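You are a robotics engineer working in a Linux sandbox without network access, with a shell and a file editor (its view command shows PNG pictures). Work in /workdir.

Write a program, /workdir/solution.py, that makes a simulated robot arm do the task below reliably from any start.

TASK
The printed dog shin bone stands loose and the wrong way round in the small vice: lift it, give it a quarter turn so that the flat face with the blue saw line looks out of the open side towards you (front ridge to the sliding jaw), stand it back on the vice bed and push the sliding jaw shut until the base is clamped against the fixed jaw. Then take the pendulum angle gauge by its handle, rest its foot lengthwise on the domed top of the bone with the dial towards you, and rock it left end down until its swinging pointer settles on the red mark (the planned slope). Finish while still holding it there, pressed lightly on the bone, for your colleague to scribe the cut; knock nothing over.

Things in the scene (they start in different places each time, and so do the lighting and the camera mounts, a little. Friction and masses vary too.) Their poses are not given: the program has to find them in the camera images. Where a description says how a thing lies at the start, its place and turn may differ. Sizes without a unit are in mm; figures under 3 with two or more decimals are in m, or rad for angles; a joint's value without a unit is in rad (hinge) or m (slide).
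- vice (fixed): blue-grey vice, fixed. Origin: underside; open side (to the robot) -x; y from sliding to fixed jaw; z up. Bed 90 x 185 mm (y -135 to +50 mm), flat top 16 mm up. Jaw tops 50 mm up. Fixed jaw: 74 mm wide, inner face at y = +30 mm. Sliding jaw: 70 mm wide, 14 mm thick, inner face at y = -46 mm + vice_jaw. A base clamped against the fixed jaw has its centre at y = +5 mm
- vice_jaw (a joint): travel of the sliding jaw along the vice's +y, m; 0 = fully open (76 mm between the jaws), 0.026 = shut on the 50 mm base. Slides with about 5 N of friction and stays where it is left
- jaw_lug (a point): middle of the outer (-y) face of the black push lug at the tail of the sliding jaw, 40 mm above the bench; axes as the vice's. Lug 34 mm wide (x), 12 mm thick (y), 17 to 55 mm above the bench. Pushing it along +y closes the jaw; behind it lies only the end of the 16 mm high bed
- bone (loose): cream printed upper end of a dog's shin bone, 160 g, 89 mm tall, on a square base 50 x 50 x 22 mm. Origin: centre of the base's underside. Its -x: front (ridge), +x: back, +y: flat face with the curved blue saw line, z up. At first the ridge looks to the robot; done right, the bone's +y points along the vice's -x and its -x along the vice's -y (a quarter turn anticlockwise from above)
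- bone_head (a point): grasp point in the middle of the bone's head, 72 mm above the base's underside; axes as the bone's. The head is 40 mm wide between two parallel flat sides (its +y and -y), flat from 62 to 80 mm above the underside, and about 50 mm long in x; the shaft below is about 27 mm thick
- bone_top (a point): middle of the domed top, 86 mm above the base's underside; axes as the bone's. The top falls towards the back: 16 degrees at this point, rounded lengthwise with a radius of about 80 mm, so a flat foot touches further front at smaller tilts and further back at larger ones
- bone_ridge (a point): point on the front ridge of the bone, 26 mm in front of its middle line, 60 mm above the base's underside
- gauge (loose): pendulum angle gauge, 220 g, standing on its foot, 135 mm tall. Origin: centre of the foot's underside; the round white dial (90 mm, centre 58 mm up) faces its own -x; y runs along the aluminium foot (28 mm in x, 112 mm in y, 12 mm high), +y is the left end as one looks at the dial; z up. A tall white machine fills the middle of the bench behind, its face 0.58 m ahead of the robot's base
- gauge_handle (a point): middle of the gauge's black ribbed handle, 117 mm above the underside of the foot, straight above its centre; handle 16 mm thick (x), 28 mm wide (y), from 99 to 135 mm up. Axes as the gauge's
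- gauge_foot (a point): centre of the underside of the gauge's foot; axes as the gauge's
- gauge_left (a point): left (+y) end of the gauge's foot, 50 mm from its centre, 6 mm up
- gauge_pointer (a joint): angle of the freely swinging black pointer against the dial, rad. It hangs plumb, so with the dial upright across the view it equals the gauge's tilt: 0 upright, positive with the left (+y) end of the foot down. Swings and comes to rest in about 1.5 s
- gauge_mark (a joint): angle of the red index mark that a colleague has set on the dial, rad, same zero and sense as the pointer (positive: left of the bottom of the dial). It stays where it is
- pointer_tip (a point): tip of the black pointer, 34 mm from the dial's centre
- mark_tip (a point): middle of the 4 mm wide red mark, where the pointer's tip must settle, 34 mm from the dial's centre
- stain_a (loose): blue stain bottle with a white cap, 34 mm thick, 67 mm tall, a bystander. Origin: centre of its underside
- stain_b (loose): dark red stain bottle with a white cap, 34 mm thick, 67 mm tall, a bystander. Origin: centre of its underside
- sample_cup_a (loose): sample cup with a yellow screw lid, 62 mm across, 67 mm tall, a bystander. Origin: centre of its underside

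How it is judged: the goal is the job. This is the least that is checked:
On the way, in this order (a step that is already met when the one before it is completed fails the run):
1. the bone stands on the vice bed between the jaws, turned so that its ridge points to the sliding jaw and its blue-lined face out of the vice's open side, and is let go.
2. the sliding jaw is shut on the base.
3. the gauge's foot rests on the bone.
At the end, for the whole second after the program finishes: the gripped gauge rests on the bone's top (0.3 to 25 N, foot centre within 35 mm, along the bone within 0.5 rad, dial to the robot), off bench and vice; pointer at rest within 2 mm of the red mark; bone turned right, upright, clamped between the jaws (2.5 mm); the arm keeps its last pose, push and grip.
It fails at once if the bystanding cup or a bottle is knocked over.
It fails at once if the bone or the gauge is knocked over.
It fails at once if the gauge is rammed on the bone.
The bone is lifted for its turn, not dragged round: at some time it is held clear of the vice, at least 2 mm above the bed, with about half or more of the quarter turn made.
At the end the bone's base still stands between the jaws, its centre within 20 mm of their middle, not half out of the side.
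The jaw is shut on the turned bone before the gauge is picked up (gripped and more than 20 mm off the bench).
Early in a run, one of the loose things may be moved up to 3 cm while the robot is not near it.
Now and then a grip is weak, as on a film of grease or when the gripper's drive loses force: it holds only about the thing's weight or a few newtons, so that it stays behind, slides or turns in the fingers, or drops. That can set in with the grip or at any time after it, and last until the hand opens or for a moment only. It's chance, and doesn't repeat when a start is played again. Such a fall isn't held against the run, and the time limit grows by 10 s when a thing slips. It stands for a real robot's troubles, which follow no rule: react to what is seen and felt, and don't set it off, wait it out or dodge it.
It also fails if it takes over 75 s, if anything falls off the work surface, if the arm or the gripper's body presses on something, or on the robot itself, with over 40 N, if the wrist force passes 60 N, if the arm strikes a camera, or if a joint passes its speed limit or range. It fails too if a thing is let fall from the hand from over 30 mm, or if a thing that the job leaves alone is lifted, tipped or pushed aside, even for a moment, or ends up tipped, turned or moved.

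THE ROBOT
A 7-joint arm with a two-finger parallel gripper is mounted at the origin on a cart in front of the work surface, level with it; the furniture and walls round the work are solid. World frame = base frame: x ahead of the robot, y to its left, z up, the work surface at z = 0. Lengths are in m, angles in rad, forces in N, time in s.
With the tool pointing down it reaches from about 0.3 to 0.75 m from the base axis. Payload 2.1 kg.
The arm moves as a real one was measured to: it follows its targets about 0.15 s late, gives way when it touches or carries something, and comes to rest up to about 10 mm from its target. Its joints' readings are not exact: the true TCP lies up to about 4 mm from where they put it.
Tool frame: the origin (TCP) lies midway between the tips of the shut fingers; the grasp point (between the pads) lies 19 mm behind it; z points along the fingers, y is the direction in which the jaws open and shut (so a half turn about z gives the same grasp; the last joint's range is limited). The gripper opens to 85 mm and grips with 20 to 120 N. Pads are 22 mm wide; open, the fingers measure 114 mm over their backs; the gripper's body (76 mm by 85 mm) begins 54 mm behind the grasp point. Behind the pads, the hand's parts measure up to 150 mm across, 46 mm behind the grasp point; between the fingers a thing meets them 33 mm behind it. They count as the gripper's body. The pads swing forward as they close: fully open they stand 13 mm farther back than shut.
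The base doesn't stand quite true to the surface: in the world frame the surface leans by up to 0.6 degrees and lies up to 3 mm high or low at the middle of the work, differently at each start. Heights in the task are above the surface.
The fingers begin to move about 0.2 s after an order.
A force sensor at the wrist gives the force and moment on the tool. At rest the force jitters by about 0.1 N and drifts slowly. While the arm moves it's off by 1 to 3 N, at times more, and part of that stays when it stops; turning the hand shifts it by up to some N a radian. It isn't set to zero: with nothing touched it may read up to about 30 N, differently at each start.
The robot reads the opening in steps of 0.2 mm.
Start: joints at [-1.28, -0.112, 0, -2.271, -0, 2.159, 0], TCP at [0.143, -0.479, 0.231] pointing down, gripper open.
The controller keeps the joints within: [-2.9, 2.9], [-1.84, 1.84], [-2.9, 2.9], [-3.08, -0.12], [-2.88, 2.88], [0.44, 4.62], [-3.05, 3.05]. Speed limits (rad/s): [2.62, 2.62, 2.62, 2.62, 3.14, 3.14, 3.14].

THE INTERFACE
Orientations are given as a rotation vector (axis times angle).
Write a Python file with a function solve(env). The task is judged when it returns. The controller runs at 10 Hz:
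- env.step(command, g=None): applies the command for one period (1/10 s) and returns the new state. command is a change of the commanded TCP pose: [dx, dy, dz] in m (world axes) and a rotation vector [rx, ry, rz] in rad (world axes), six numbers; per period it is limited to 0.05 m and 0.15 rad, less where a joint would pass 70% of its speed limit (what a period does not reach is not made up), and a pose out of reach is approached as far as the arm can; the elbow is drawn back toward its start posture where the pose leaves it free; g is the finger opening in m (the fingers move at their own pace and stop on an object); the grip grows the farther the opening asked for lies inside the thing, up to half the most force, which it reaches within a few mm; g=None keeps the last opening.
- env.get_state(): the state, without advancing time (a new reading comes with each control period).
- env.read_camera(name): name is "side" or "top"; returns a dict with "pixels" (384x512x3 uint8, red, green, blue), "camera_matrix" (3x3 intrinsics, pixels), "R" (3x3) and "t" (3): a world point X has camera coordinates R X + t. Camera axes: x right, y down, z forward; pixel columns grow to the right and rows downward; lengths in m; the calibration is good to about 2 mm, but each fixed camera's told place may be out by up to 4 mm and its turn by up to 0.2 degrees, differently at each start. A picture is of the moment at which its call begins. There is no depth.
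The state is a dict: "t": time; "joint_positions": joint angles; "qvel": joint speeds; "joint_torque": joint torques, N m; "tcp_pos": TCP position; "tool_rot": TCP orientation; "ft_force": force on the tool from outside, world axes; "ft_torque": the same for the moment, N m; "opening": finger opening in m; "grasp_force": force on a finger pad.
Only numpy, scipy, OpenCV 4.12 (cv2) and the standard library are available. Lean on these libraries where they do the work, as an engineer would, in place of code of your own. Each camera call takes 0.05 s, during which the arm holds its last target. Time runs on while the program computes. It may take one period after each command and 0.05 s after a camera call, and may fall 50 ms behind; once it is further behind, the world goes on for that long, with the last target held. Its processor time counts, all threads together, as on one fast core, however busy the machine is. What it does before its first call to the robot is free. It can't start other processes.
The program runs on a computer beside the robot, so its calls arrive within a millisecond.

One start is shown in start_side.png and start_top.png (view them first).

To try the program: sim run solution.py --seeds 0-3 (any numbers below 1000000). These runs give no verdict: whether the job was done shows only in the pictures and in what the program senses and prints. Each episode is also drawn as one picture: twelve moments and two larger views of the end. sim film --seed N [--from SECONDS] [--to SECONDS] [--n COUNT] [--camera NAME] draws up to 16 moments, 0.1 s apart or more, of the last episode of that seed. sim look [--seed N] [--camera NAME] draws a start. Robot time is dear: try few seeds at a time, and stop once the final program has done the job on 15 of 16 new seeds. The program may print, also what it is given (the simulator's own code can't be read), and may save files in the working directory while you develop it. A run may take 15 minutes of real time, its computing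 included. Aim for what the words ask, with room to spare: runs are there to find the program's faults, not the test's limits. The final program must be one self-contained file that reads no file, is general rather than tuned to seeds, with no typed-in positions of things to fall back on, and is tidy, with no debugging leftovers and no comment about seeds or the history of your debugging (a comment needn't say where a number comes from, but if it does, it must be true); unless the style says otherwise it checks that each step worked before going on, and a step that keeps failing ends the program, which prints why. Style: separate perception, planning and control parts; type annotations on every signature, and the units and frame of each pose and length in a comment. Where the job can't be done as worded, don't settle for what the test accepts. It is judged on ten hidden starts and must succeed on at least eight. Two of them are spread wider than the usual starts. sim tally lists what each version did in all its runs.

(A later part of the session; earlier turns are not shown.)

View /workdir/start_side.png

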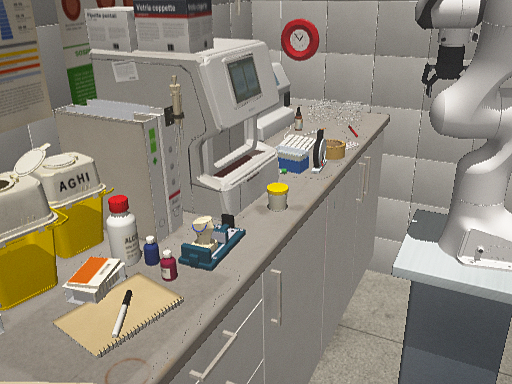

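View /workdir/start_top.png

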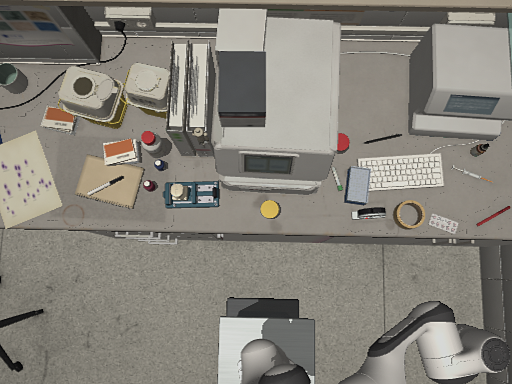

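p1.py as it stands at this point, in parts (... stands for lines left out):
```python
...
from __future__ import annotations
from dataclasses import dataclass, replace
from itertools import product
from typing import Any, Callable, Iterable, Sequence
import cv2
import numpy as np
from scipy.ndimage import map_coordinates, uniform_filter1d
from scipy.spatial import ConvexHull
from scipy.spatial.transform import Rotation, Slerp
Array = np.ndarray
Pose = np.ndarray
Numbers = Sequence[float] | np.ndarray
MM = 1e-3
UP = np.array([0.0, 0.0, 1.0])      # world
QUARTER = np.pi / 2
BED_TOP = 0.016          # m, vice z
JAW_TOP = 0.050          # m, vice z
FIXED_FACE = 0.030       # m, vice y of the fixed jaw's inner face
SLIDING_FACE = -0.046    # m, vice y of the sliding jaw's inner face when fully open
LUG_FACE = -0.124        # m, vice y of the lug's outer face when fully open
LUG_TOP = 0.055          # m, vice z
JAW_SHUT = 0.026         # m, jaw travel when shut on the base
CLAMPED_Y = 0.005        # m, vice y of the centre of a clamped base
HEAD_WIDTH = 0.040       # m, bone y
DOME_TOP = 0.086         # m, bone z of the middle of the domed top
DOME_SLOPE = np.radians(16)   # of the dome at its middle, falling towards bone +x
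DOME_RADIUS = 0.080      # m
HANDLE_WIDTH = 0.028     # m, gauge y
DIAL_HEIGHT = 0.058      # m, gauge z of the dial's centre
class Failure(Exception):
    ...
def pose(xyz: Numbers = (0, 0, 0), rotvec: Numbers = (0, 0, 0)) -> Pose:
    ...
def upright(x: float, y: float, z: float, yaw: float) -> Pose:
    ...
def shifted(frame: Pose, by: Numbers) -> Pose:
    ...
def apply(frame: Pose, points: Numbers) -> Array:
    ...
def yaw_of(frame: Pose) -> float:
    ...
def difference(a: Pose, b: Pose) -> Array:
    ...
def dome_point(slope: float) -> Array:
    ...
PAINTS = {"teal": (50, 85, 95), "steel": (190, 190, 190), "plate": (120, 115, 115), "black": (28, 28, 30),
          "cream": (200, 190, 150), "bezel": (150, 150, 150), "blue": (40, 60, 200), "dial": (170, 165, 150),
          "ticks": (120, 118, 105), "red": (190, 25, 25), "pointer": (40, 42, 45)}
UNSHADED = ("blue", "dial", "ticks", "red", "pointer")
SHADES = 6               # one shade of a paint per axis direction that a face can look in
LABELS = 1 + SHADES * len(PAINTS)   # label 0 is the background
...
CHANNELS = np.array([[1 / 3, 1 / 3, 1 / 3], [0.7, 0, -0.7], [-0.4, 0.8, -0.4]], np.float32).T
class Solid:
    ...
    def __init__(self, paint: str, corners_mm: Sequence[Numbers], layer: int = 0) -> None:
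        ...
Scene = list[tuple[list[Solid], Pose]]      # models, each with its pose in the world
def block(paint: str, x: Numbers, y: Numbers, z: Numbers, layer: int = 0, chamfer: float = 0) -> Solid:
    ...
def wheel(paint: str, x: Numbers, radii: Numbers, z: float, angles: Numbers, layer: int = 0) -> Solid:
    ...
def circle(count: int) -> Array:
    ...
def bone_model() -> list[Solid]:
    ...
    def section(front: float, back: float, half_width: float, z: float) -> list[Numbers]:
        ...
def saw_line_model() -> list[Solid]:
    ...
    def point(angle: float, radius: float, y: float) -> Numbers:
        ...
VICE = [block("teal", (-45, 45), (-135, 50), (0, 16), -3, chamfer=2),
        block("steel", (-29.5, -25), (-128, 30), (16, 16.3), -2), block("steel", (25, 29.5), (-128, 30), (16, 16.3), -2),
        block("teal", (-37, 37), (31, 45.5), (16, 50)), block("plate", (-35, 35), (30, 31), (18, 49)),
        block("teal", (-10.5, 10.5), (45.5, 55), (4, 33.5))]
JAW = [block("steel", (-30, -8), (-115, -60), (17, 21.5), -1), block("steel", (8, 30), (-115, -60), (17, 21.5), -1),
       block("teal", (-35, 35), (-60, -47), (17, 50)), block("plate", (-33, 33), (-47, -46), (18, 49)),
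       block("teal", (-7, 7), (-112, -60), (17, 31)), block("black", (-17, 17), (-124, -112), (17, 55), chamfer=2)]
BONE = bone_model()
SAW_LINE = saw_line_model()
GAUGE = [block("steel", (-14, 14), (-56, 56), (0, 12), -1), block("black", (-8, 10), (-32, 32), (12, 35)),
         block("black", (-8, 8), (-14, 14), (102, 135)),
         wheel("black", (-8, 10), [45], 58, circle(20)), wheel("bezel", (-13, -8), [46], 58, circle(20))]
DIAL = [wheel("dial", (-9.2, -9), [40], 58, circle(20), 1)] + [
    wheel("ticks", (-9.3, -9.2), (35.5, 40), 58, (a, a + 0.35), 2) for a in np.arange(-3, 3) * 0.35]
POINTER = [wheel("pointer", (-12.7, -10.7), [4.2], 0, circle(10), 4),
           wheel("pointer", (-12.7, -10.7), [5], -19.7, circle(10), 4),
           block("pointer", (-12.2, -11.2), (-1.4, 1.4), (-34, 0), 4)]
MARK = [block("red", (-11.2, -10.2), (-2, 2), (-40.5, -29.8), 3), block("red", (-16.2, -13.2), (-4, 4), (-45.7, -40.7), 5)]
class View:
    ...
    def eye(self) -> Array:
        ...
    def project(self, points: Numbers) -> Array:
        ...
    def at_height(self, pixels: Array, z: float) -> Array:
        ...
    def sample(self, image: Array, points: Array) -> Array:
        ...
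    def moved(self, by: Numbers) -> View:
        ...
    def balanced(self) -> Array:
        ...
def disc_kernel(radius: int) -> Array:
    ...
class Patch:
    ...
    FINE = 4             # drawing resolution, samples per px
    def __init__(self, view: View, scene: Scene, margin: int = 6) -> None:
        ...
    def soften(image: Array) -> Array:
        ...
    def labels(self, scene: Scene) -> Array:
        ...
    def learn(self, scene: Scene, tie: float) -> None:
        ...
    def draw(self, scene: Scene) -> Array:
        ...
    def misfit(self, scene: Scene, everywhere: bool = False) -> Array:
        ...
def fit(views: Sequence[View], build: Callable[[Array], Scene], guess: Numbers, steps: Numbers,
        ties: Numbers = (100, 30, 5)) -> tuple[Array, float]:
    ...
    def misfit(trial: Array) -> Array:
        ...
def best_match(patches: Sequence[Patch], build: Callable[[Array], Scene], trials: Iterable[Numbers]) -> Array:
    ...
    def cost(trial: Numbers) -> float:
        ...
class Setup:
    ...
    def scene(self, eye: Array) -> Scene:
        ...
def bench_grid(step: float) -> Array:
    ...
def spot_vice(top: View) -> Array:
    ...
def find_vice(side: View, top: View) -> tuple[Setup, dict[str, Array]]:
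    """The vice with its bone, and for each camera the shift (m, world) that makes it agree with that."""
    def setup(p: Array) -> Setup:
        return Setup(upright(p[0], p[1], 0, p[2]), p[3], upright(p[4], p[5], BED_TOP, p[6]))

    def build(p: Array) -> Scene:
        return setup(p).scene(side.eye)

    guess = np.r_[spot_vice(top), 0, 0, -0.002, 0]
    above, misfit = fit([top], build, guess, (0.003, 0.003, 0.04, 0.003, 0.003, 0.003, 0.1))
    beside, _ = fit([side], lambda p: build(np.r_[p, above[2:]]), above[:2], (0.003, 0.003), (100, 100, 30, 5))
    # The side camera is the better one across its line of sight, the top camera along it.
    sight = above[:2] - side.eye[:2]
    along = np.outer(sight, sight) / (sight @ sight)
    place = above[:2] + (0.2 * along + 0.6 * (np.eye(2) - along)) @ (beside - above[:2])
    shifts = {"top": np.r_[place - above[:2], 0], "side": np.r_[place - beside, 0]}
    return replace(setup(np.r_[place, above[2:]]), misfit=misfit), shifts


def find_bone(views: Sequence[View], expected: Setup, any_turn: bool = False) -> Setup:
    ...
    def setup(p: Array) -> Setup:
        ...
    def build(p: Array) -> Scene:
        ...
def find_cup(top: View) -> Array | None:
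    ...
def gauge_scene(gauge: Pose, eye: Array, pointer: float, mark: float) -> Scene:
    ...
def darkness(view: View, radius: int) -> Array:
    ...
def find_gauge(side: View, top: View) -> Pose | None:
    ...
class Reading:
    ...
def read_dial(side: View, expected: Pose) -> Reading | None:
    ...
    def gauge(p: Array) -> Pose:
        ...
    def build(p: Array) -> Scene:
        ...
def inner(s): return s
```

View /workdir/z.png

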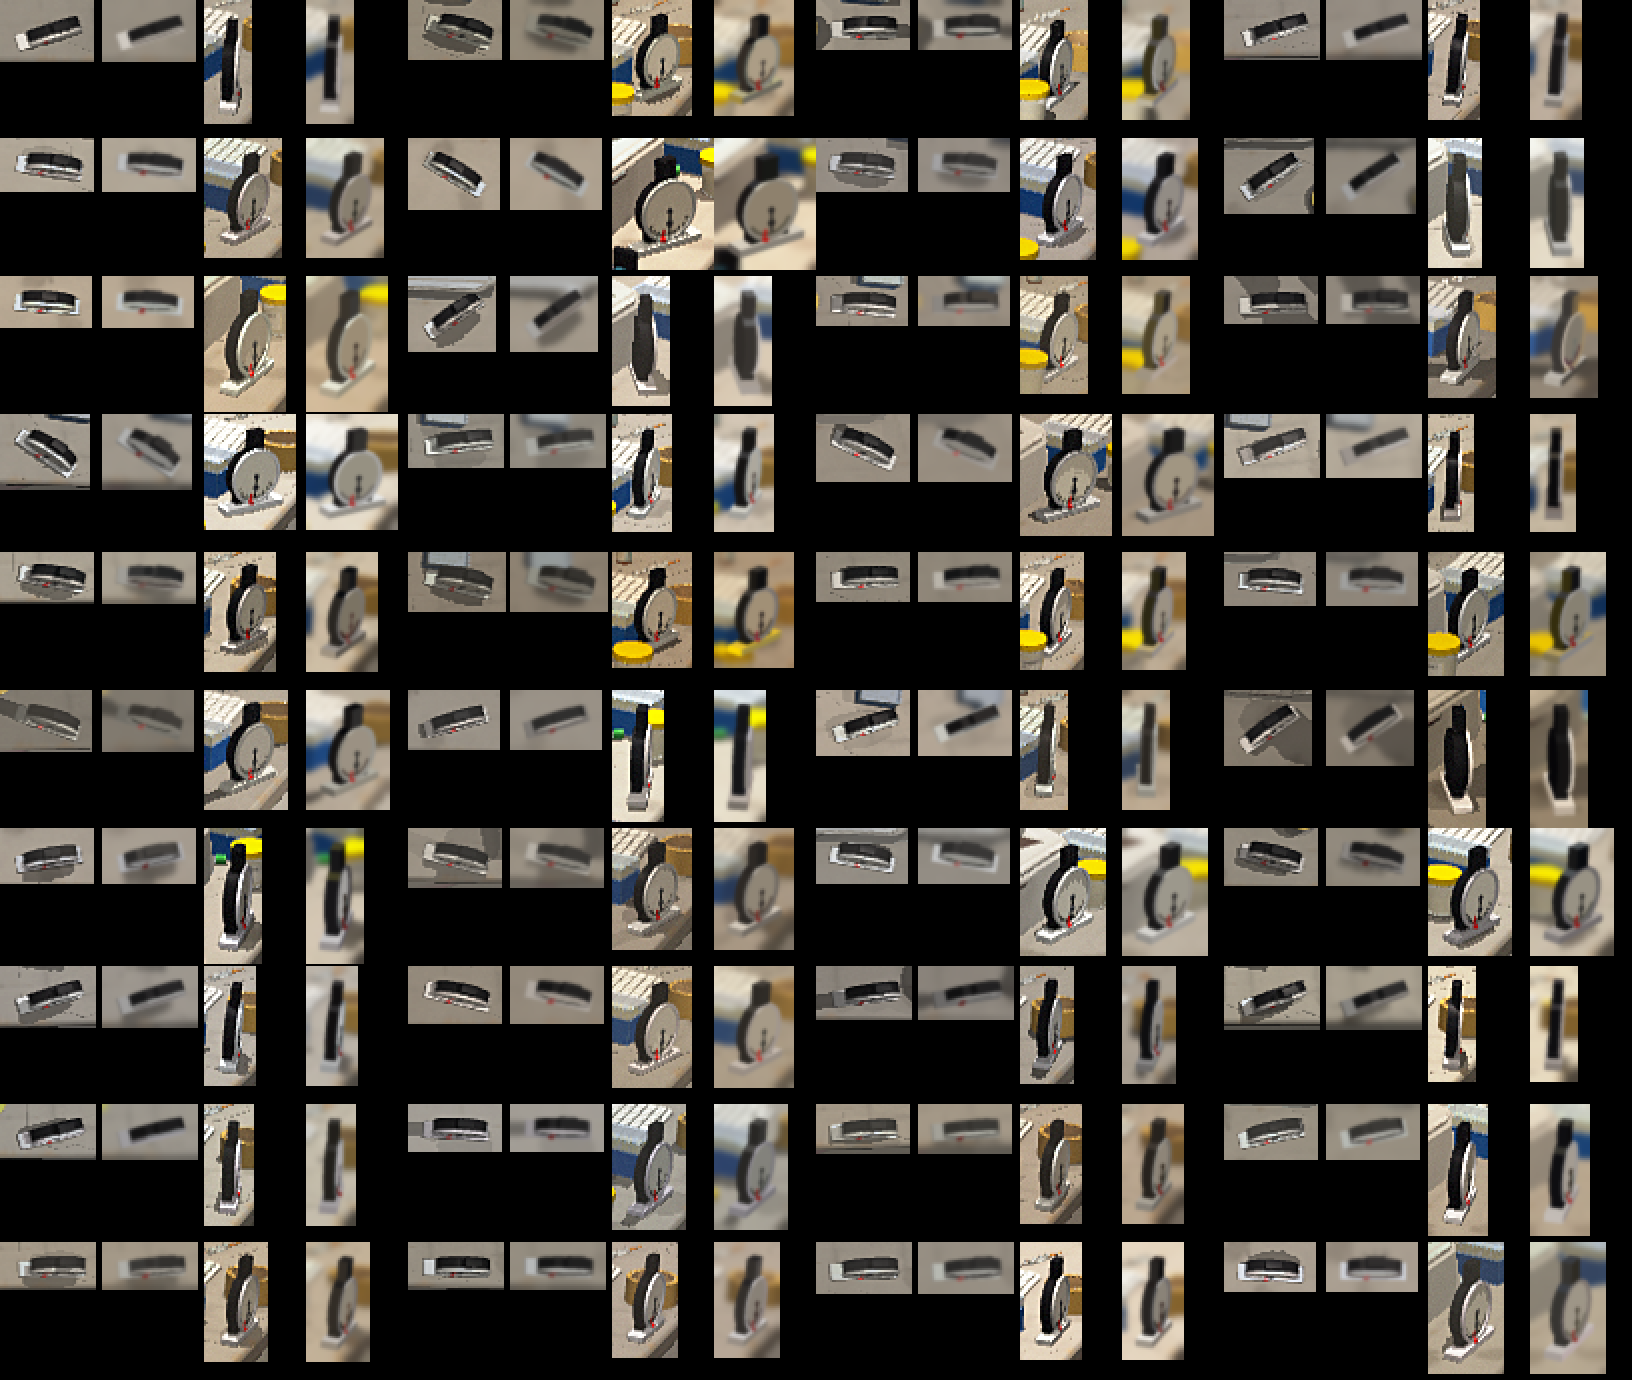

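```bash
cd /workdir; python3 - <<'E'
s=open('p1.py').read()
s=s.replace("""    beside, _ = fit([side], lambda p: build(np.r_[p, above[2:]]), above[:2], (0.003, 0.003), (100, 100, 30, 5))
""","""
    def build_at(place: Array) -> Scene:
        return build(np.r_[place, above[2:]])

    nearby = above[:2] + np.array(list(product(np.arange(-2, 3) * 0.005, np.arange(-3, 4) * 0.005)))
    beside = best_match([Patch(side, build(above), margin=12)], build_at, nearby)
    beside, _ = fit([side], build_at, beside, (0.003, 0.003))
""")
open('p1.py','w').write(s)
E
cat > p2.py <<'E'


# ======================================================================================================
# PLANNING: hand poses for each step, chosen for their room from the machine and from loose things.
# ======================================================================================================

POINT_DOWN = pose(rotvec=(np.pi, 0, 0))     # tool in a thing's frame: fingers down, jaws along its y
LOOKOUT = np.array([0.30, 0.28, 0.37])      # m, world: TCP place at which the arm hides nothing from the cameras
LANE_X = 0.49            # m, world: the hand travels along the bench no nearer to the machine than this
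TRAVEL_Z = 0.19          # m, world: TCP height at which the empty hand clears everything loose
BONE_OPENING = 0.072     # m
GAUGE_OPENING = 0.060    # m


@dataclass(frozen=True)
class Obstacle:
    """An upright box with rounded upright edges."""
    frame: Pose          # its centre, in world
    half: Numbers        # m, half its size along its own axes
    rounding: float = 0.0    # m
    weight: float = 1.0      # how bad it is to come near

    def distance(self, points: Array) -> float:
        """The least distance (m, negative inside) from points (m, world)."""
        over = np.abs((points - self.frame[:3, 3]) @ self.frame[:3, :3]) - self.half
        flat = over[:, :2] + self.rounding
        across = np.hypot(*flat.clip(0).T) + flat.max(1).clip(None, 0) - self.rounding
        return float(np.min(np.hypot(across.clip(0), over[:, 2].clip(0)) + np.maximum(across, over[:, 2]).clip(None, 0)))


# The machine (m, world): its tray with the set-back plinth, its overhanging screen, its body with the binders.
MACHINE = [Obstacle(pose((0.78, 0, 0.085)), (0.2, 0.168, 0.03), 0.035),
           Obstacle(pose((0.795, 0, 0.03)), (0.2, 0.165, 0.03), 0.035),
           Obstacle(pose((0.78, 0, 0.36)), (0.2, 0.172, 0.1), 0.015),
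           Obstacle(pose((0.86, 0.07, 0.22)), (0.2, 0.24, 0.22))]


def obstacles(cup: Array | None, gauge: Pose | None) -> list[Obstacle]:
    """The machine, plus the cup (m, world) and the standing gauge (in world) where they are known."""
    found = list(MACHINE)
    if cup is not None:
        found.append(Obstacle(pose(cup + 0.034 * UP), (0.031, 0.031, 0.034), 0.031, weight=3))
    if gauge is not None:
        found.append(Obstacle(gauge @ pose((0, 0, 0.045)), (0.016, 0.056, 0.045), weight=3))
        found.append(Obstacle(gauge @ pose((0, 0, 0.11)), (0.014, 0.032, 0.025), weight=3))
    return found


def hand_points(opening: float) -> Array:
    """Points (m, tool frame) on the outside of fingers, knuckles, gripper body and wrist."""
    gap = opening / 2 / MM
    # Distance behind the TCP, half size along x, half size along y; all in mm.
    fingers = np.array([(0, 11, gap + 8), (8, 11, gap + 15), (40, 11, gap + 15), (46, 18, gap + 20),
                        (55, 18, min(gap + 38, 75)), (75, 18, 56 + 0.45 * gap), (105, 18, 64 + 0.2 * gap)])
    points = [(sx * np.interp(back, fingers[:, 0], fingers[:, 1]), sy * np.interp(back, fingers[:, 0], fingers[:, 2]), -back)
              for back in range(0, 106, 8) for sx in (-1, 1) for sy in (-1, -0.5, 0, 0.5, 1)]
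    points += [(rx * np.cos(a), ry * np.sin(a), -back) for a in circle(16)
               for rx, ry, backs in ((38, 43, range(73, 160, 20)), (47, 47, range(160, 400, 20))) for back in backs]
    return np.array(points) * MM


def crowding(hands: Iterable[Pose], shape: Array, things: Sequence[Obstacle]) -> float:
    """Weighted depth (m) by which the hand's shape, at any of its poses (in world), comes within 12 mm of things."""
    points = np.vstack([apply(hand, shape) for hand in hands])
    return sum(thing.weight * max(0.0, 0.012 - thing.distance(points)) for thing in things)


def grip_pose(point: Numbers, reach: float, lean: float) -> Pose:
    """Tool in a thing's frame: jaws along y, TCP reach (m) past the point (m), wrist leaning towards -x."""
    return pose(point, (0, -lean, 0)) @ POINT_DOWN @ pose((0, 0, reach))


def backed_off(hand: Pose, distance: float) -> Pose:
    """The hand (in world) drawn back along its fingers by a distance (m)."""
    return hand @ pose((0, 0, -distance))


def in_lane(hand: Pose, height: float = TRAVEL_Z) -> Pose:
    """The hand (in world) raised to at least a height (m, world) and drawn back into the travel lane."""
    return shifted(hand, (min(0.0, LANE_X - hand[0, 3]), 0, max(0.0, height - hand[2, 3])))


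@dataclass(frozen=True)
class Turn:
    """Tool poses (in world) for turning the bone."""
    hover: Pose
    grasp: Pose
    lifted: Pose
    turned: Pose
    placed: Pose


def plan_turn(setup: Setup) -> Turn:
    """Lift the base just over the jaws, turn it above the middle of their gap and set it down there."""
    middle = (FIXED_FACE + SLIDING_FACE + setup.jaw) / 2       # m, vice y
    lift = (JAW_TOP - BED_TOP + 0.009) * UP                    # m, world
    shape = hand_points(BONE_OPENING)
    options = []
    # Beside the machine the wrist leans away from it, and the bone is set down a little nearer the open side.
    for lean, nearer, roll in product((0, 0.08, 0.16, -0.08), (0, 0.005), (0, 0.04, 0.08)):
        hold = grip_pose((0, 0, 0.072), 0.017, lean)
        grasp = setup.vice @ setup.bone @ hold
        stance = pose((-nearer, middle, BED_TOP + 0.025 * roll), (0, -roll, 0)) @ upright(0, 0, 0, QUARTER)
        placed = setup.vice @ stance @ hold
        turn = Turn(backed_off(grasp, 0.08), grasp, shifted(grasp, lift), shifted(placed, lift), placed)
        cost = crowding([turn.hover, grasp, turn.lifted, turn.turned, placed], shape, MACHINE)
        options.append((cost + 0.02 * abs(lean) + 0.5 * nearer + 0.12 * roll, turn))
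    return min(options, key=lambda option: option[0])[1]


def plan_push(setup: Setup, things: Sequence[Obstacle]) -> tuple[Pose, float]:
    """The shut hand (in world) behind the lug, and the gap (m) that it leaves to the lug."""
    shape = hand_points(0.0)
    options = []
    for lean, aside, gap in product((0.15, 0.35, 0.55), (0, -0.008, 0.008), (0.009, 0.006, 0.003)):
        tip = (aside, LUG_FACE + setup.jaw - gap - 0.011, 0.034)      # m, vice frame
        start = setup.vice @ pose(tip, (0, -lean, 0)) @ upright(0, 0, 0, QUARTER) @ POINT_DOWN
        end = shifted(start, (gap + JAW_SHUT - setup.jaw) * setup.vice[:3, 1])
        cost = crowding([backed_off(hand, d) for hand in (start, end) for d in (0, 0.03, 0.06, 0.1)], shape, things)
        options.append((cost + 0.005 * lean + 0.4 * abs(aside) - 0.5 * gap, start, gap))
    return min(options, key=lambda option: option[0])[1:]


def gauge_on_bone(bone: Pose, tilt: float, final_tilt: float) -> Pose:
    """The gauge (in world) on the dome of the bone (in world), left end down by tilt.

    Rolling on to final_tilt without slipping brings the middle of the foot onto the dome.
    """
    touching = bone @ pose(dome_point(tilt)) @ upright(0, 0, 0, -QUARTER) @ pose(rotvec=(-tilt, 0, 0))
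    return touching @ pose((0, DOME_RADIUS * (final_tilt - tilt), 0))


def carried(gauge: Pose) -> Pose:
    """The gauge (in world) in the travel lane, with its foot above bone, vice and cup."""
    return in_lane(gauge, BED_TOP + DOME_TOP + 0.025)


def plan_gauge_hold(gauge: Pose, bone: Pose) -> Pose:
    """Tool in the gauge frame: across the handle's width, so that the pads themselves fix the tilt."""
    shape = hand_points(GAUGE_OPENING)
    stations = [gauge, shifted(gauge, 0.075 * UP), carried(gauge), shifted(gauge_on_bone(bone, 0.05, 0.15), 0.02 * UP)]
    holds = {lean: grip_pose((0, 0, 0.121), 0.014, lean) for lean in (0, 0.1, 0.2, 0.3)}
    return holds[min(holds, key=lambda lean: crowding([s @ holds[lean] for s in stations], shape, MACHINE) + 0.02 * lean)]


def reading_pose(bone: Pose) -> Pose:
    """The gauge (in world) beside the top of the bone (in world), with its dial turned to the side camera."""
    return carried(upright(bone[0, 3], bone[1, 3], 0, -0.7))


# ======================================================================================================
# CONTROL
# ======================================================================================================

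PERIOD = 0.1             # s
FAST, STEADY, SLOW = 0.35, 0.10, 0.015     # m/s
TURN_SPEED = 1.2         # rad/s
BUMP = 20.0              # N, more than the wrist reads in free motion


class Slipped(Exception):
    """The thing that the fingers held is no longer firmly in them."""


def trajectory(keys: Sequence[Pose], speed: float, turn_speed: float = TURN_SPEED) -> list[Pose]:
    """One pose per period along the key poses (in world), with soft starts, corners and stops."""
    places = np.array([key[:3, 3] for key in keys])
    turns = Rotation.from_matrix([key[:3, :3] for key in keys])
    spans = np.maximum(np.linalg.norm(np.diff(places, axis=0), axis=1) / speed,
                       (turns[1:] * turns[:-1].inv()).magnitude() / turn_speed)
    knots = np.r_[0, np.cumsum(spans + 1e-3)]
    clock = np.arange(-PERIOD, knots[-1] + 2.99 * PERIOD, PERIOD).clip(0, knots[-1])
    samples = np.column_stack([np.interp(clock, knots, column) for column in (*places.T, knots)])
    samples = uniform_filter1d(samples, 4, axis=0, mode="nearest")[1:]
    rotvecs = Slerp(knots, turns)(samples[:, 3].clip(0, knots[-1])).as_rotvec()
    return [pose(sample[:3], rotvec) for sample, rotvec in zip(samples, rotvecs)]


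class Arm:
    """Makes the TCP follow poses. An integrator takes out the offset that joint friction leaves."""

    def __init__(self, env: Any) -> None:
        self.env = env
        self.state = env.get_state()
        self.command = self.tcp              # in world: what the robot has been told
        self.targets = [self.tcp] * 3        # in world: the latest wanted poses, newest last
        self.trim = np.zeros(6)              # m and rad, world axes: command minus target
        self.forces = [np.array(self.state["ft_force"])]     # N, world axes, one per period
        self.held_width: float | None = None     # m, finger opening while a thing is being held

    @property
    def tcp(self) -> Pose:
        """The measured tool pose (in world)."""
        return pose(self.state["tcp_pos"], self.state["tool_rot"])

    @property
    def target(self) -> Pose:
        """The latest wanted tool pose (in world)."""
        return self.targets[-1]

    def force(self, periods: int = 1) -> Array:
        """The wrist force (N, world axes, not zeroed), averaged over the last periods."""
        return np.mean(self.forces[-periods:], axis=0)

    def step(self, target: Pose, opening: float | None = None, trimmed: Array | float = 1.0) -> None:
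        """Aim at a pose (in world) for one period. trimmed (6x6 or 0) picks the errors that are integrated."""
        command = pose(target[:3, 3] + self.trim[:3], self.trim[3:])
        command[:3, :3] = command[:3, :3] @ target[:3, :3]
        self.state = self.env.step(difference(command, self.command), opening)
        self.command, self.targets = command, self.targets[1:] + [target]
        self.forces.append(np.array(self.state["ft_force"]))
        # The arm runs one to two periods behind its targets.
        error = 0.6 * difference(self.targets[0], self.tcp) + 0.4 * difference(self.targets[1], self.tcp)
        limit = np.repeat([0.025, 0.1], 3)
        self.trim = (self.trim + 0.3 * np.dot(trimmed, error)).clip(-limit, limit)
        if self.held_width is not None and self.state["opening"] < self.held_width - 0.006:
            self.held_width = None
            raise Slipped("it left the fingers")

    def wait(self, seconds: float, opening: float | None = None) -> None:
        """Keep the command as it is."""
        for _ in range(round(seconds / PERIOD)):
            self.step(self.target, opening, trimmed=0.0)

    def move(self, keys: Sequence[Pose], speed: float = FAST, opening: float | None = None) -> None:
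        """Travel through key poses (in world); bumping into something ends the job."""
        zero = self.force(3)
        for target in trajectory([self.target, *keys], speed):
            self.step(target, opening)
            if np.linalg.norm(self.force() - zero) > BUMP:
                self.step(self.targets[0], trimmed=0.0)
                raise Failure(f"the hand bumped into something at {self.tcp[:3, 3].round(3)}")

    def settle(self, tolerance: float = 0.0015) -> None:
        """Give the TCP up to a second to come within tolerance (m; ten times as many rad) of its target."""
        for period in range(10):
            self.step(self.target)
            error = difference(self.target, self.tcp)
            if period >= 1 and np.linalg.norm(error[:3]) < tolerance and np.linalg.norm(error[3:]) < 10 * tolerance:
                return

    def feel(self, direction: Array, distance: float, speed: float, limit: float, zero: Array | None = None) -> bool:
        """Advance along a unit direction (world) until it is resisted by limit (N). False after distance (m)."""
        start = self.target
        zero = self.force(4) if zero is None else zero
        sideways = np.eye(6)
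        sideways[:3, :3] -= np.outer(direction, direction)
        for advance in np.arange(speed * PERIOD, distance + 0.02, speed * PERIOD):
            self.step(shifted(start, advance * direction), trimmed=sideways)
            resistance = (zero - np.array(self.forces[-2:])) @ direction
            if resistance[1] > limit and (resistance[0] > limit / 2 or resistance[1] > 2 * limit):
                return True
            if (self.tcp[:3, 3] - start[:3, 3]) @ direction > distance:
                break
        return False

    def relax(self) -> None:
        """Take the pose reached as the target, leaving the command as it is."""
        self.targets = [self.tcp] * 3
        self.trim = difference(self.command, self.tcp)

    def grip(self, width: float) -> bool:
        """Close on a thing of the given width (m); True if it is felt between the pads."""
        for opening in np.arange(self.state["opening"], width - 0.004, -0.009)[1:]:
            self.wait(PERIOD, opening)
        self.wait(0.5, 0.0)
        self.relax()
        if abs(self.state["opening"] - width) > 0.005:
            return False
        self.held_width = self.state["opening"]
        return True

    def release(self, opening: float) -> None:
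        """Open the fingers (m)."""
        self.held_width = None
        self.wait(0.5, opening)
        self.relax()

    def press(self, path: Sequence[Pose], zero: Array, load: float) -> None:
        """Follow poses (in world) in contact, bearing down with load (N) and giving way to sideways force."""
        give = np.zeros(3)       # m, world
        turning_only = np.diag([0.0, 0, 0, 1, 1, 1])
        for target in path:
            excess = self.force(2) - zero - load * UP
            excess -= excess.clip(-0.6, 0.6)
            give += (0.00025 * excess).clip(-0.0012, 0.0012)
            self.step(shifted(target, give), trimmed=turning_only)


# ======================================================================================================
# JOB
# ======================================================================================================

TRIES = 4
LOAD = 4.0               # N, with which the gauge is pressed on the bone


class Job:
    """The steps of the task. Each is checked by sight or touch, and tried again if it did not work."""

    def __init__(self, env: Any) -> None:
        self.env = env
        self.arm = Arm(env)
        self.camera_shifts = {"side": np.zeros(3), "top": np.zeros(3)}      # m, world
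        self.setup, self.camera_shifts = find_vice(self.view("side"), self.view("top"))
        self.cup: Array | None = None        # m, world
        self.gauge: Pose | None = None       # in world, while it stands on the bench

    def say(self, text: str) -> None:
        """Print a line of progress."""
        print(f"[{self.arm.state['t']:4.1f} s] {text}")

    def view(self, name: str) -> View:
        """A fresh picture from a camera."""
        shot = self.env.read_camera(name)
        world = np.vstack([np.c_[shot["R"], shot["t"]], (0, 0, 0, 1)])
        return View(np.asarray(shot["pixels"]), np.asarray(shot["camera_matrix"]), world).moved(self.camera_shifts[name])

    def survey(self, expected: Setup, any_turn: bool = False) -> None:
        """Draw the hand back out of the cameras' way and locate jaw, bone, gauge and cup afresh."""
        clear = in_lane(self.arm.target)
        lookout = pose(LOOKOUT) @ upright(0, 0, 0, yaw_of(clear)) @ POINT_DOWN
        self.arm.move([shifted(self.arm.target, (0, 0, clear[2, 3] - self.arm.target[2, 3])), lookout])
        self.arm.wait(0.1)
        side, top = self.view("side"), self.view("top")
        self.setup = find_bone([side, top], expected, any_turn)
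        self.gauge, self.cup = find_gauge(side, top), find_cup(top)
        x, y = self.setup.bone[:2, 3] / MM
        self.say(f"jaw {self.setup.jaw / MM:.1f} mm; bone at ({x:.1f}, {y:.1f}) mm in the vice, "
                 f"turned {yaw_of(self.setup.bone):.2f} rad (misfit {self.setup.misfit:.1f})")

    def bone_is_turned(self) -> bool:
        """Whether the bone was last seen turned and well between the jaws."""
        return abs(yaw_of(self.setup.bone) - QUARTER) < 0.3 and abs(self.setup.bone[0, 3]) < 0.015

    def turn_bone(self) -> None:
        """Give the bone its quarter turn."""
        for _ in range(TRIES):
            try:
                self.lift_and_turn()
                in_order = True
            except Slipped as slip:
                self.say(f"lost the bone: {slip}")
                in_order = False
            self.arm.release(BONE_OPENING)
            self.arm.move([backed_off(self.arm.target, 0.045)], STEADY)
            self.survey(replace(self.setup, bone=upright(0, -0.005, BED_TOP, QUARTER if in_order else 0.5)), any_turn=True)
            if self.bone_is_turned():
                return
        raise Failure("the bone could not be turned")

    def lift_and_turn(self) -> None:
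        """Grip the bone, lift it, turn it and lower it onto the bed."""
        arm = self.arm
        turn = plan_turn(self.setup)
        arm.move([in_lane(turn.hover), turn.hover], opening=BONE_OPENING)
        arm.settle(0.003)
        now = find_bone([self.view("side")], self.setup)
        if np.linalg.norm(now.bone[:3, 3] - self.setup.bone[:3, 3]) > 0.005:
            self.say("the bone has been moved")
            self.setup = replace(now, jaw=self.setup.jaw)
            turn = plan_turn(self.setup)
            arm.move([turn.hover], STEADY)
        arm.move([turn.grasp], STEADY)
        arm.settle()
        if not arm.grip(HEAD_WIDTH):
            raise Slipped("the head is not between the pads")
        arm.move([turn.lifted], 0.07)
        arm.move([turn.turned], STEADY)
        arm.settle(0.002)
        self.lower_bone(turn)

    def lower_bone(self, turn: Turn) -> None:
        """Lower the held bone by touch; if it lands on a jaw, try to either side of it."""
        arm = self.arm
        depth = turn.turned[2, 3] - turn.placed[2, 3]        # m
        for aside in (0, -0.007, 0.007):                     # m, vice y
            if aside:
                arm.move([shifted(turn.turned, aside * self.setup.vice[:3, 1])], STEADY)
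                arm.settle(0.002)
            arm.feel(-UP, depth + 0.005, 0.025, 3.5)
            height = arm.tcp[2, 3] - turn.placed[2, 3]
            self.say(f"bone lowered to {height / MM:.1f} mm from the planned height")
            arm.relax()
            if height < JAW_TOP - BED_TOP - 0.007:
                return
        raise Failure("the base does not go down between the jaws")

    def close_jaw(self) -> None:
        """Push the sliding jaw shut on the base."""
        for _ in range(TRIES):
            stopped = self.push_lug()
            self.survey(Setup(self.setup.vice, JAW_SHUT, upright(self.setup.bone[0, 3], CLAMPED_Y, BED_TOP, QUARTER)))
            if not self.bone_is_turned():
                raise Failure("the bone is no longer standing right")
            if stopped and self.setup.jaw > JAW_SHUT - 0.004 and self.setup.bone[1, 3] > CLAMPED_Y - 0.004:
                return
        raise Failure("the jaw does not shut on the base")

    def push_lug(self) -> bool:
        """Dip the shut fingers behind the lug and push; True if the jaw came to a firm stop."""
        arm = self.arm
        forward = self.setup.vice[:3, 1]
        start, gap = plan_push(self.setup, obstacles(self.cup, self.gauge))
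        entry = backed_off(start, 0.045)
        above = backed_off(start, 0.1)
        arm.move([in_lane(above), above, entry], opening=0.0)
        for _ in range(TRIES):
            arm.settle()
            if not arm.feel(start[:3, 2], 0.045, 0.04, 5.0) or arm.tcp[2, 3] < LUG_TOP - 0.012:
                break
            self.say("the fingers came down on the lug")
            arm.relax()
            entry = shifted(entry, -0.004 * forward)
            arm.move([entry], STEADY)
        else:
            raise Failure("the fingers do not get behind the lug")
        arm.relax()
        arm.wait(0.2)
        before = arm.tcp[:3, 3]
        stopped = arm.feel(forward, gap + JAW_SHUT - self.setup.jaw + 0.016, 0.025, 16.0, arm.force(2))
        self.say(f"pushed {(arm.tcp[:3, 3] - before) @ forward / MM - gap / MM:.1f} mm, {'to a' if stopped else 'with no'} stop")
        arm.relax()
        free = shifted(arm.tcp, -0.006 * forward)
        for target in trajectory([arm.target, free], 0.03):
            arm.step(target)
        arm.move([backed_off(free, 0.1)], 0.2)
        return stopped

    def set_gauge(self) -> None:
        """Fetch the gauge and hold it on the bone at the marked slope."""
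        bone = self.setup.vice @ upright(self.setup.bone[0, 3], CLAMPED_Y, BED_TOP, QUARTER)
        for _ in range(TRIES):
            if self.gauge is None:
                raise Failure("no standing gauge is to be seen")
            try:
                self.rock_gauge(bone, self.fetch_gauge(self.gauge, bone))
                return
            except Slipped as slip:
                self.say(f"lost the gauge: {slip}")
            self.arm.release(GAUGE_OPENING)
            self.arm.move([backed_off(self.arm.target, 0.045)], STEADY)
            self.survey(self.setup)
        raise Failure("the gauge could not be held")

    def fetch_gauge(self, gauge: Pose, bone: Pose) -> Pose:
        """Grip the standing gauge and bring it to the bone (both in world). Returns tool in gauge frame."""
        arm = self.arm
        hold = plan_gauge_hold(gauge, bone)
        hover = backed_off(gauge @ hold, 0.055)
        arm.move([in_lane(hover, TRAVEL_Z + 0.02), hover], opening=GAUGE_OPENING)
        arm.settle(0.003)
        arm.move([gauge @ hold], STEADY)
        arm.settle()
        if not arm.grip(HANDLE_WIDTH):
            raise Slipped("the handle is not between the pads")
        arm.move([shifted(gauge, 0.08 * UP) @ hold], 0.12)
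        arm.move([carried(gauge) @ hold, reading_pose(bone) @ hold], 0.28)
        arm.settle(0.003)
        return hold

    def read(self, hold: Pose) -> Reading:
        """Read the dial of the gauge, held as given (tool in gauge frame)."""
        reading = read_dial(self.view("side"), self.arm.tcp @ np.linalg.inv(hold))
        if reading is None:
            raise Failure("the dial of the held gauge cannot be read")
        self.say(f"mark {reading.mark:.3f} pointer {reading.pointer:.3f} misfit {reading.misfit:.1f} shift {((reading.gauge - self.arm.tcp @ np.linalg.inv(hold))[:3, 3] / MM).round(1)} tilt {self.tilt(hold):.3f} total {self.tilt(hold) + reading.mark:.3f}")
        return reading

    def tilt(self, hold: Pose) -> float:
        """The held gauge's tilt (left end down) going by the arm's joints."""
        gauge = self.arm.tcp @ np.linalg.inv(hold)
        return float(np.arctan2(-gauge[2, 1], gauge[2, 2]))

    def rock_gauge(self, bone: Pose, hold: Pose) -> None:
        """Rest the gauge on the bone (in world) a little short of the slope, and rock it until it reads the mark."""
        arm = self.arm
        reading = self.read(hold)
        slope = self.tilt(hold) + reading.mark
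        sag = min(0.0, reading.gauge[2, 3] - (arm.tcp @ np.linalg.inv(hold))[2, 3])
        tilt = max(slope - 0.1, 0.04)
        touching = gauge_on_bone(bone, tilt, slope) @ hold
        arm.move([shifted(touching, (0.022 - sag) * UP)], STEADY)
        arm.move([shifted(touching, (0.012 - sag) * UP)], 0.04)
        arm.settle()
        arm.wait(0.3)
        zero = arm.force(3)
        self.read(hold)
        if not arm.feel(-UP, 0.03 - sag, SLOW, 2.5, zero):
            raise Failure("the gauge's foot does not meet the bone")
        self.say(f"touch at {(arm.tcp[2, 3] - touching[2, 3]) / MM:.1f}")
        for _ in range(TRIES):
            offset = arm.target[:3, 3] - (gauge_on_bone(bone, tilt, slope) @ hold)[:3, 3]
            path = [shifted(gauge_on_bone(bone, t, slope) @ hold, offset)
                    for t in np.r_[np.linspace(tilt, slope, 3 + int(abs(slope - tilt) / 0.01)), [slope] * 8]]
            arm.press(path, zero, LOAD)
            arm.wait(1.0)
            load = (arm.force(5) - zero)
            reading = self.read(hold)
            self.say(f"load {load.round(1)}")
            if abs(reading.mark) < 0.02 and LOAD - 2 < load[2] < LOAD + 4:
                return
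            tilt, slope = slope, self.tilt(hold) + reading.mark
        raise Failure("the pointer does not settle on the mark")


def solve(env: Any) -> None:
    """Do the whole job, or print why it had to stop."""
    cv2.setNumThreads(1)
    try:
        job = Job(env)
        job.turn_bone()
        job.close_jaw()
        job.set_gauge()
        job.say("done: the gauge is held on the bone with its pointer on the mark")
    except Failure as failure:
        print(f"stopped: {failure}")
E
cat > devtail.py <<'E'


import pickle as _pk, traceback as _tb
_solve = solve
class _Rec:
    def __init__(s, env): s.env=env; s.log=[]; s.pics=[]; s.st=env.get_state()
    def get_state(s): return s.env.get_state()
    def step(s,c,g=None):
        s.st=s.env.step(c,g); s.log.append((np.array(c),g,s.st)); return s.st
    def read_camera(s,n):
        c=s.env.read_camera(n); s.pics.append((n,s.st,c)); return c
def solve(env):
    r=_Rec(env)
    try: _solve(r)
    except Exception: _tb.print_exc(); print(_tb.format_exc())
    finally:
        h=int(abs([p for p in r.pics if p[0]=='top'][0][2]['t'][0])*1e7); print('id',h)
        G=np.array([(l[2]['t'],l[2]['opening'],l[2]['grasp_force']) for l in r.log])
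        _pk.dump((r.log,r.pics),open(f'/workdir/d/r{h}.pkl','wb'))
E
cat > mk.sh <<'E'
cat p1.py p2.py > solution.py; cat solution.py devtail.py > dev.py
E
sh mk.sh; sim run dev.py --seeds 3
```

```text
seed 3: ran (45.54 s, 1.34 s of it while the program computed)
  peaks (forces smoothed over 0.04 s; joint_speed as a share of its limit): {'wrist_N': 18.42, 'joint_speed': 0.41}
  printed:
    [13.3 s] bone lowered to -1.0 mm from the planned height
    [16.2 s] jaw -0.3 mm; bone at (-3.1, -8.0) mm in the vice, turned 1.56 rad (misfit 7.6)
    [23.3 s] pushed 26.0 mm, to a stop
    [26.2 s] jaw 24.5 mm; bone at (-4.3, 4.9) mm in the vice, turned 1.61 rad (misfit 7.6)
    [36.5 s] mark 0.155 pointer 0.010 misfit 5.9 shift [-6.2  0.   0.6] tilt 0.021 total 0.176
    [39.4 s] mark 0.123 pointer -0.004 misfit 6.3 shift [-6.8  0.   1. ] tilt 0.073 total 0.196
    [40.9 s] touch at 1.0
    [44.0 s] mark 0.019 pointer 0.002 misfit 6.7 shift [-7.3  0.   1.4] tilt 0.189 total 0.208
    [44.0 s] load [-0.8  1.2  2.9]
    [44.0 s] done: the gauge is held on the bone with its pointer on the mark
    id 678080
seed 3 drawn, picture: /workdir/pics/film_43_3.png
1 run
```

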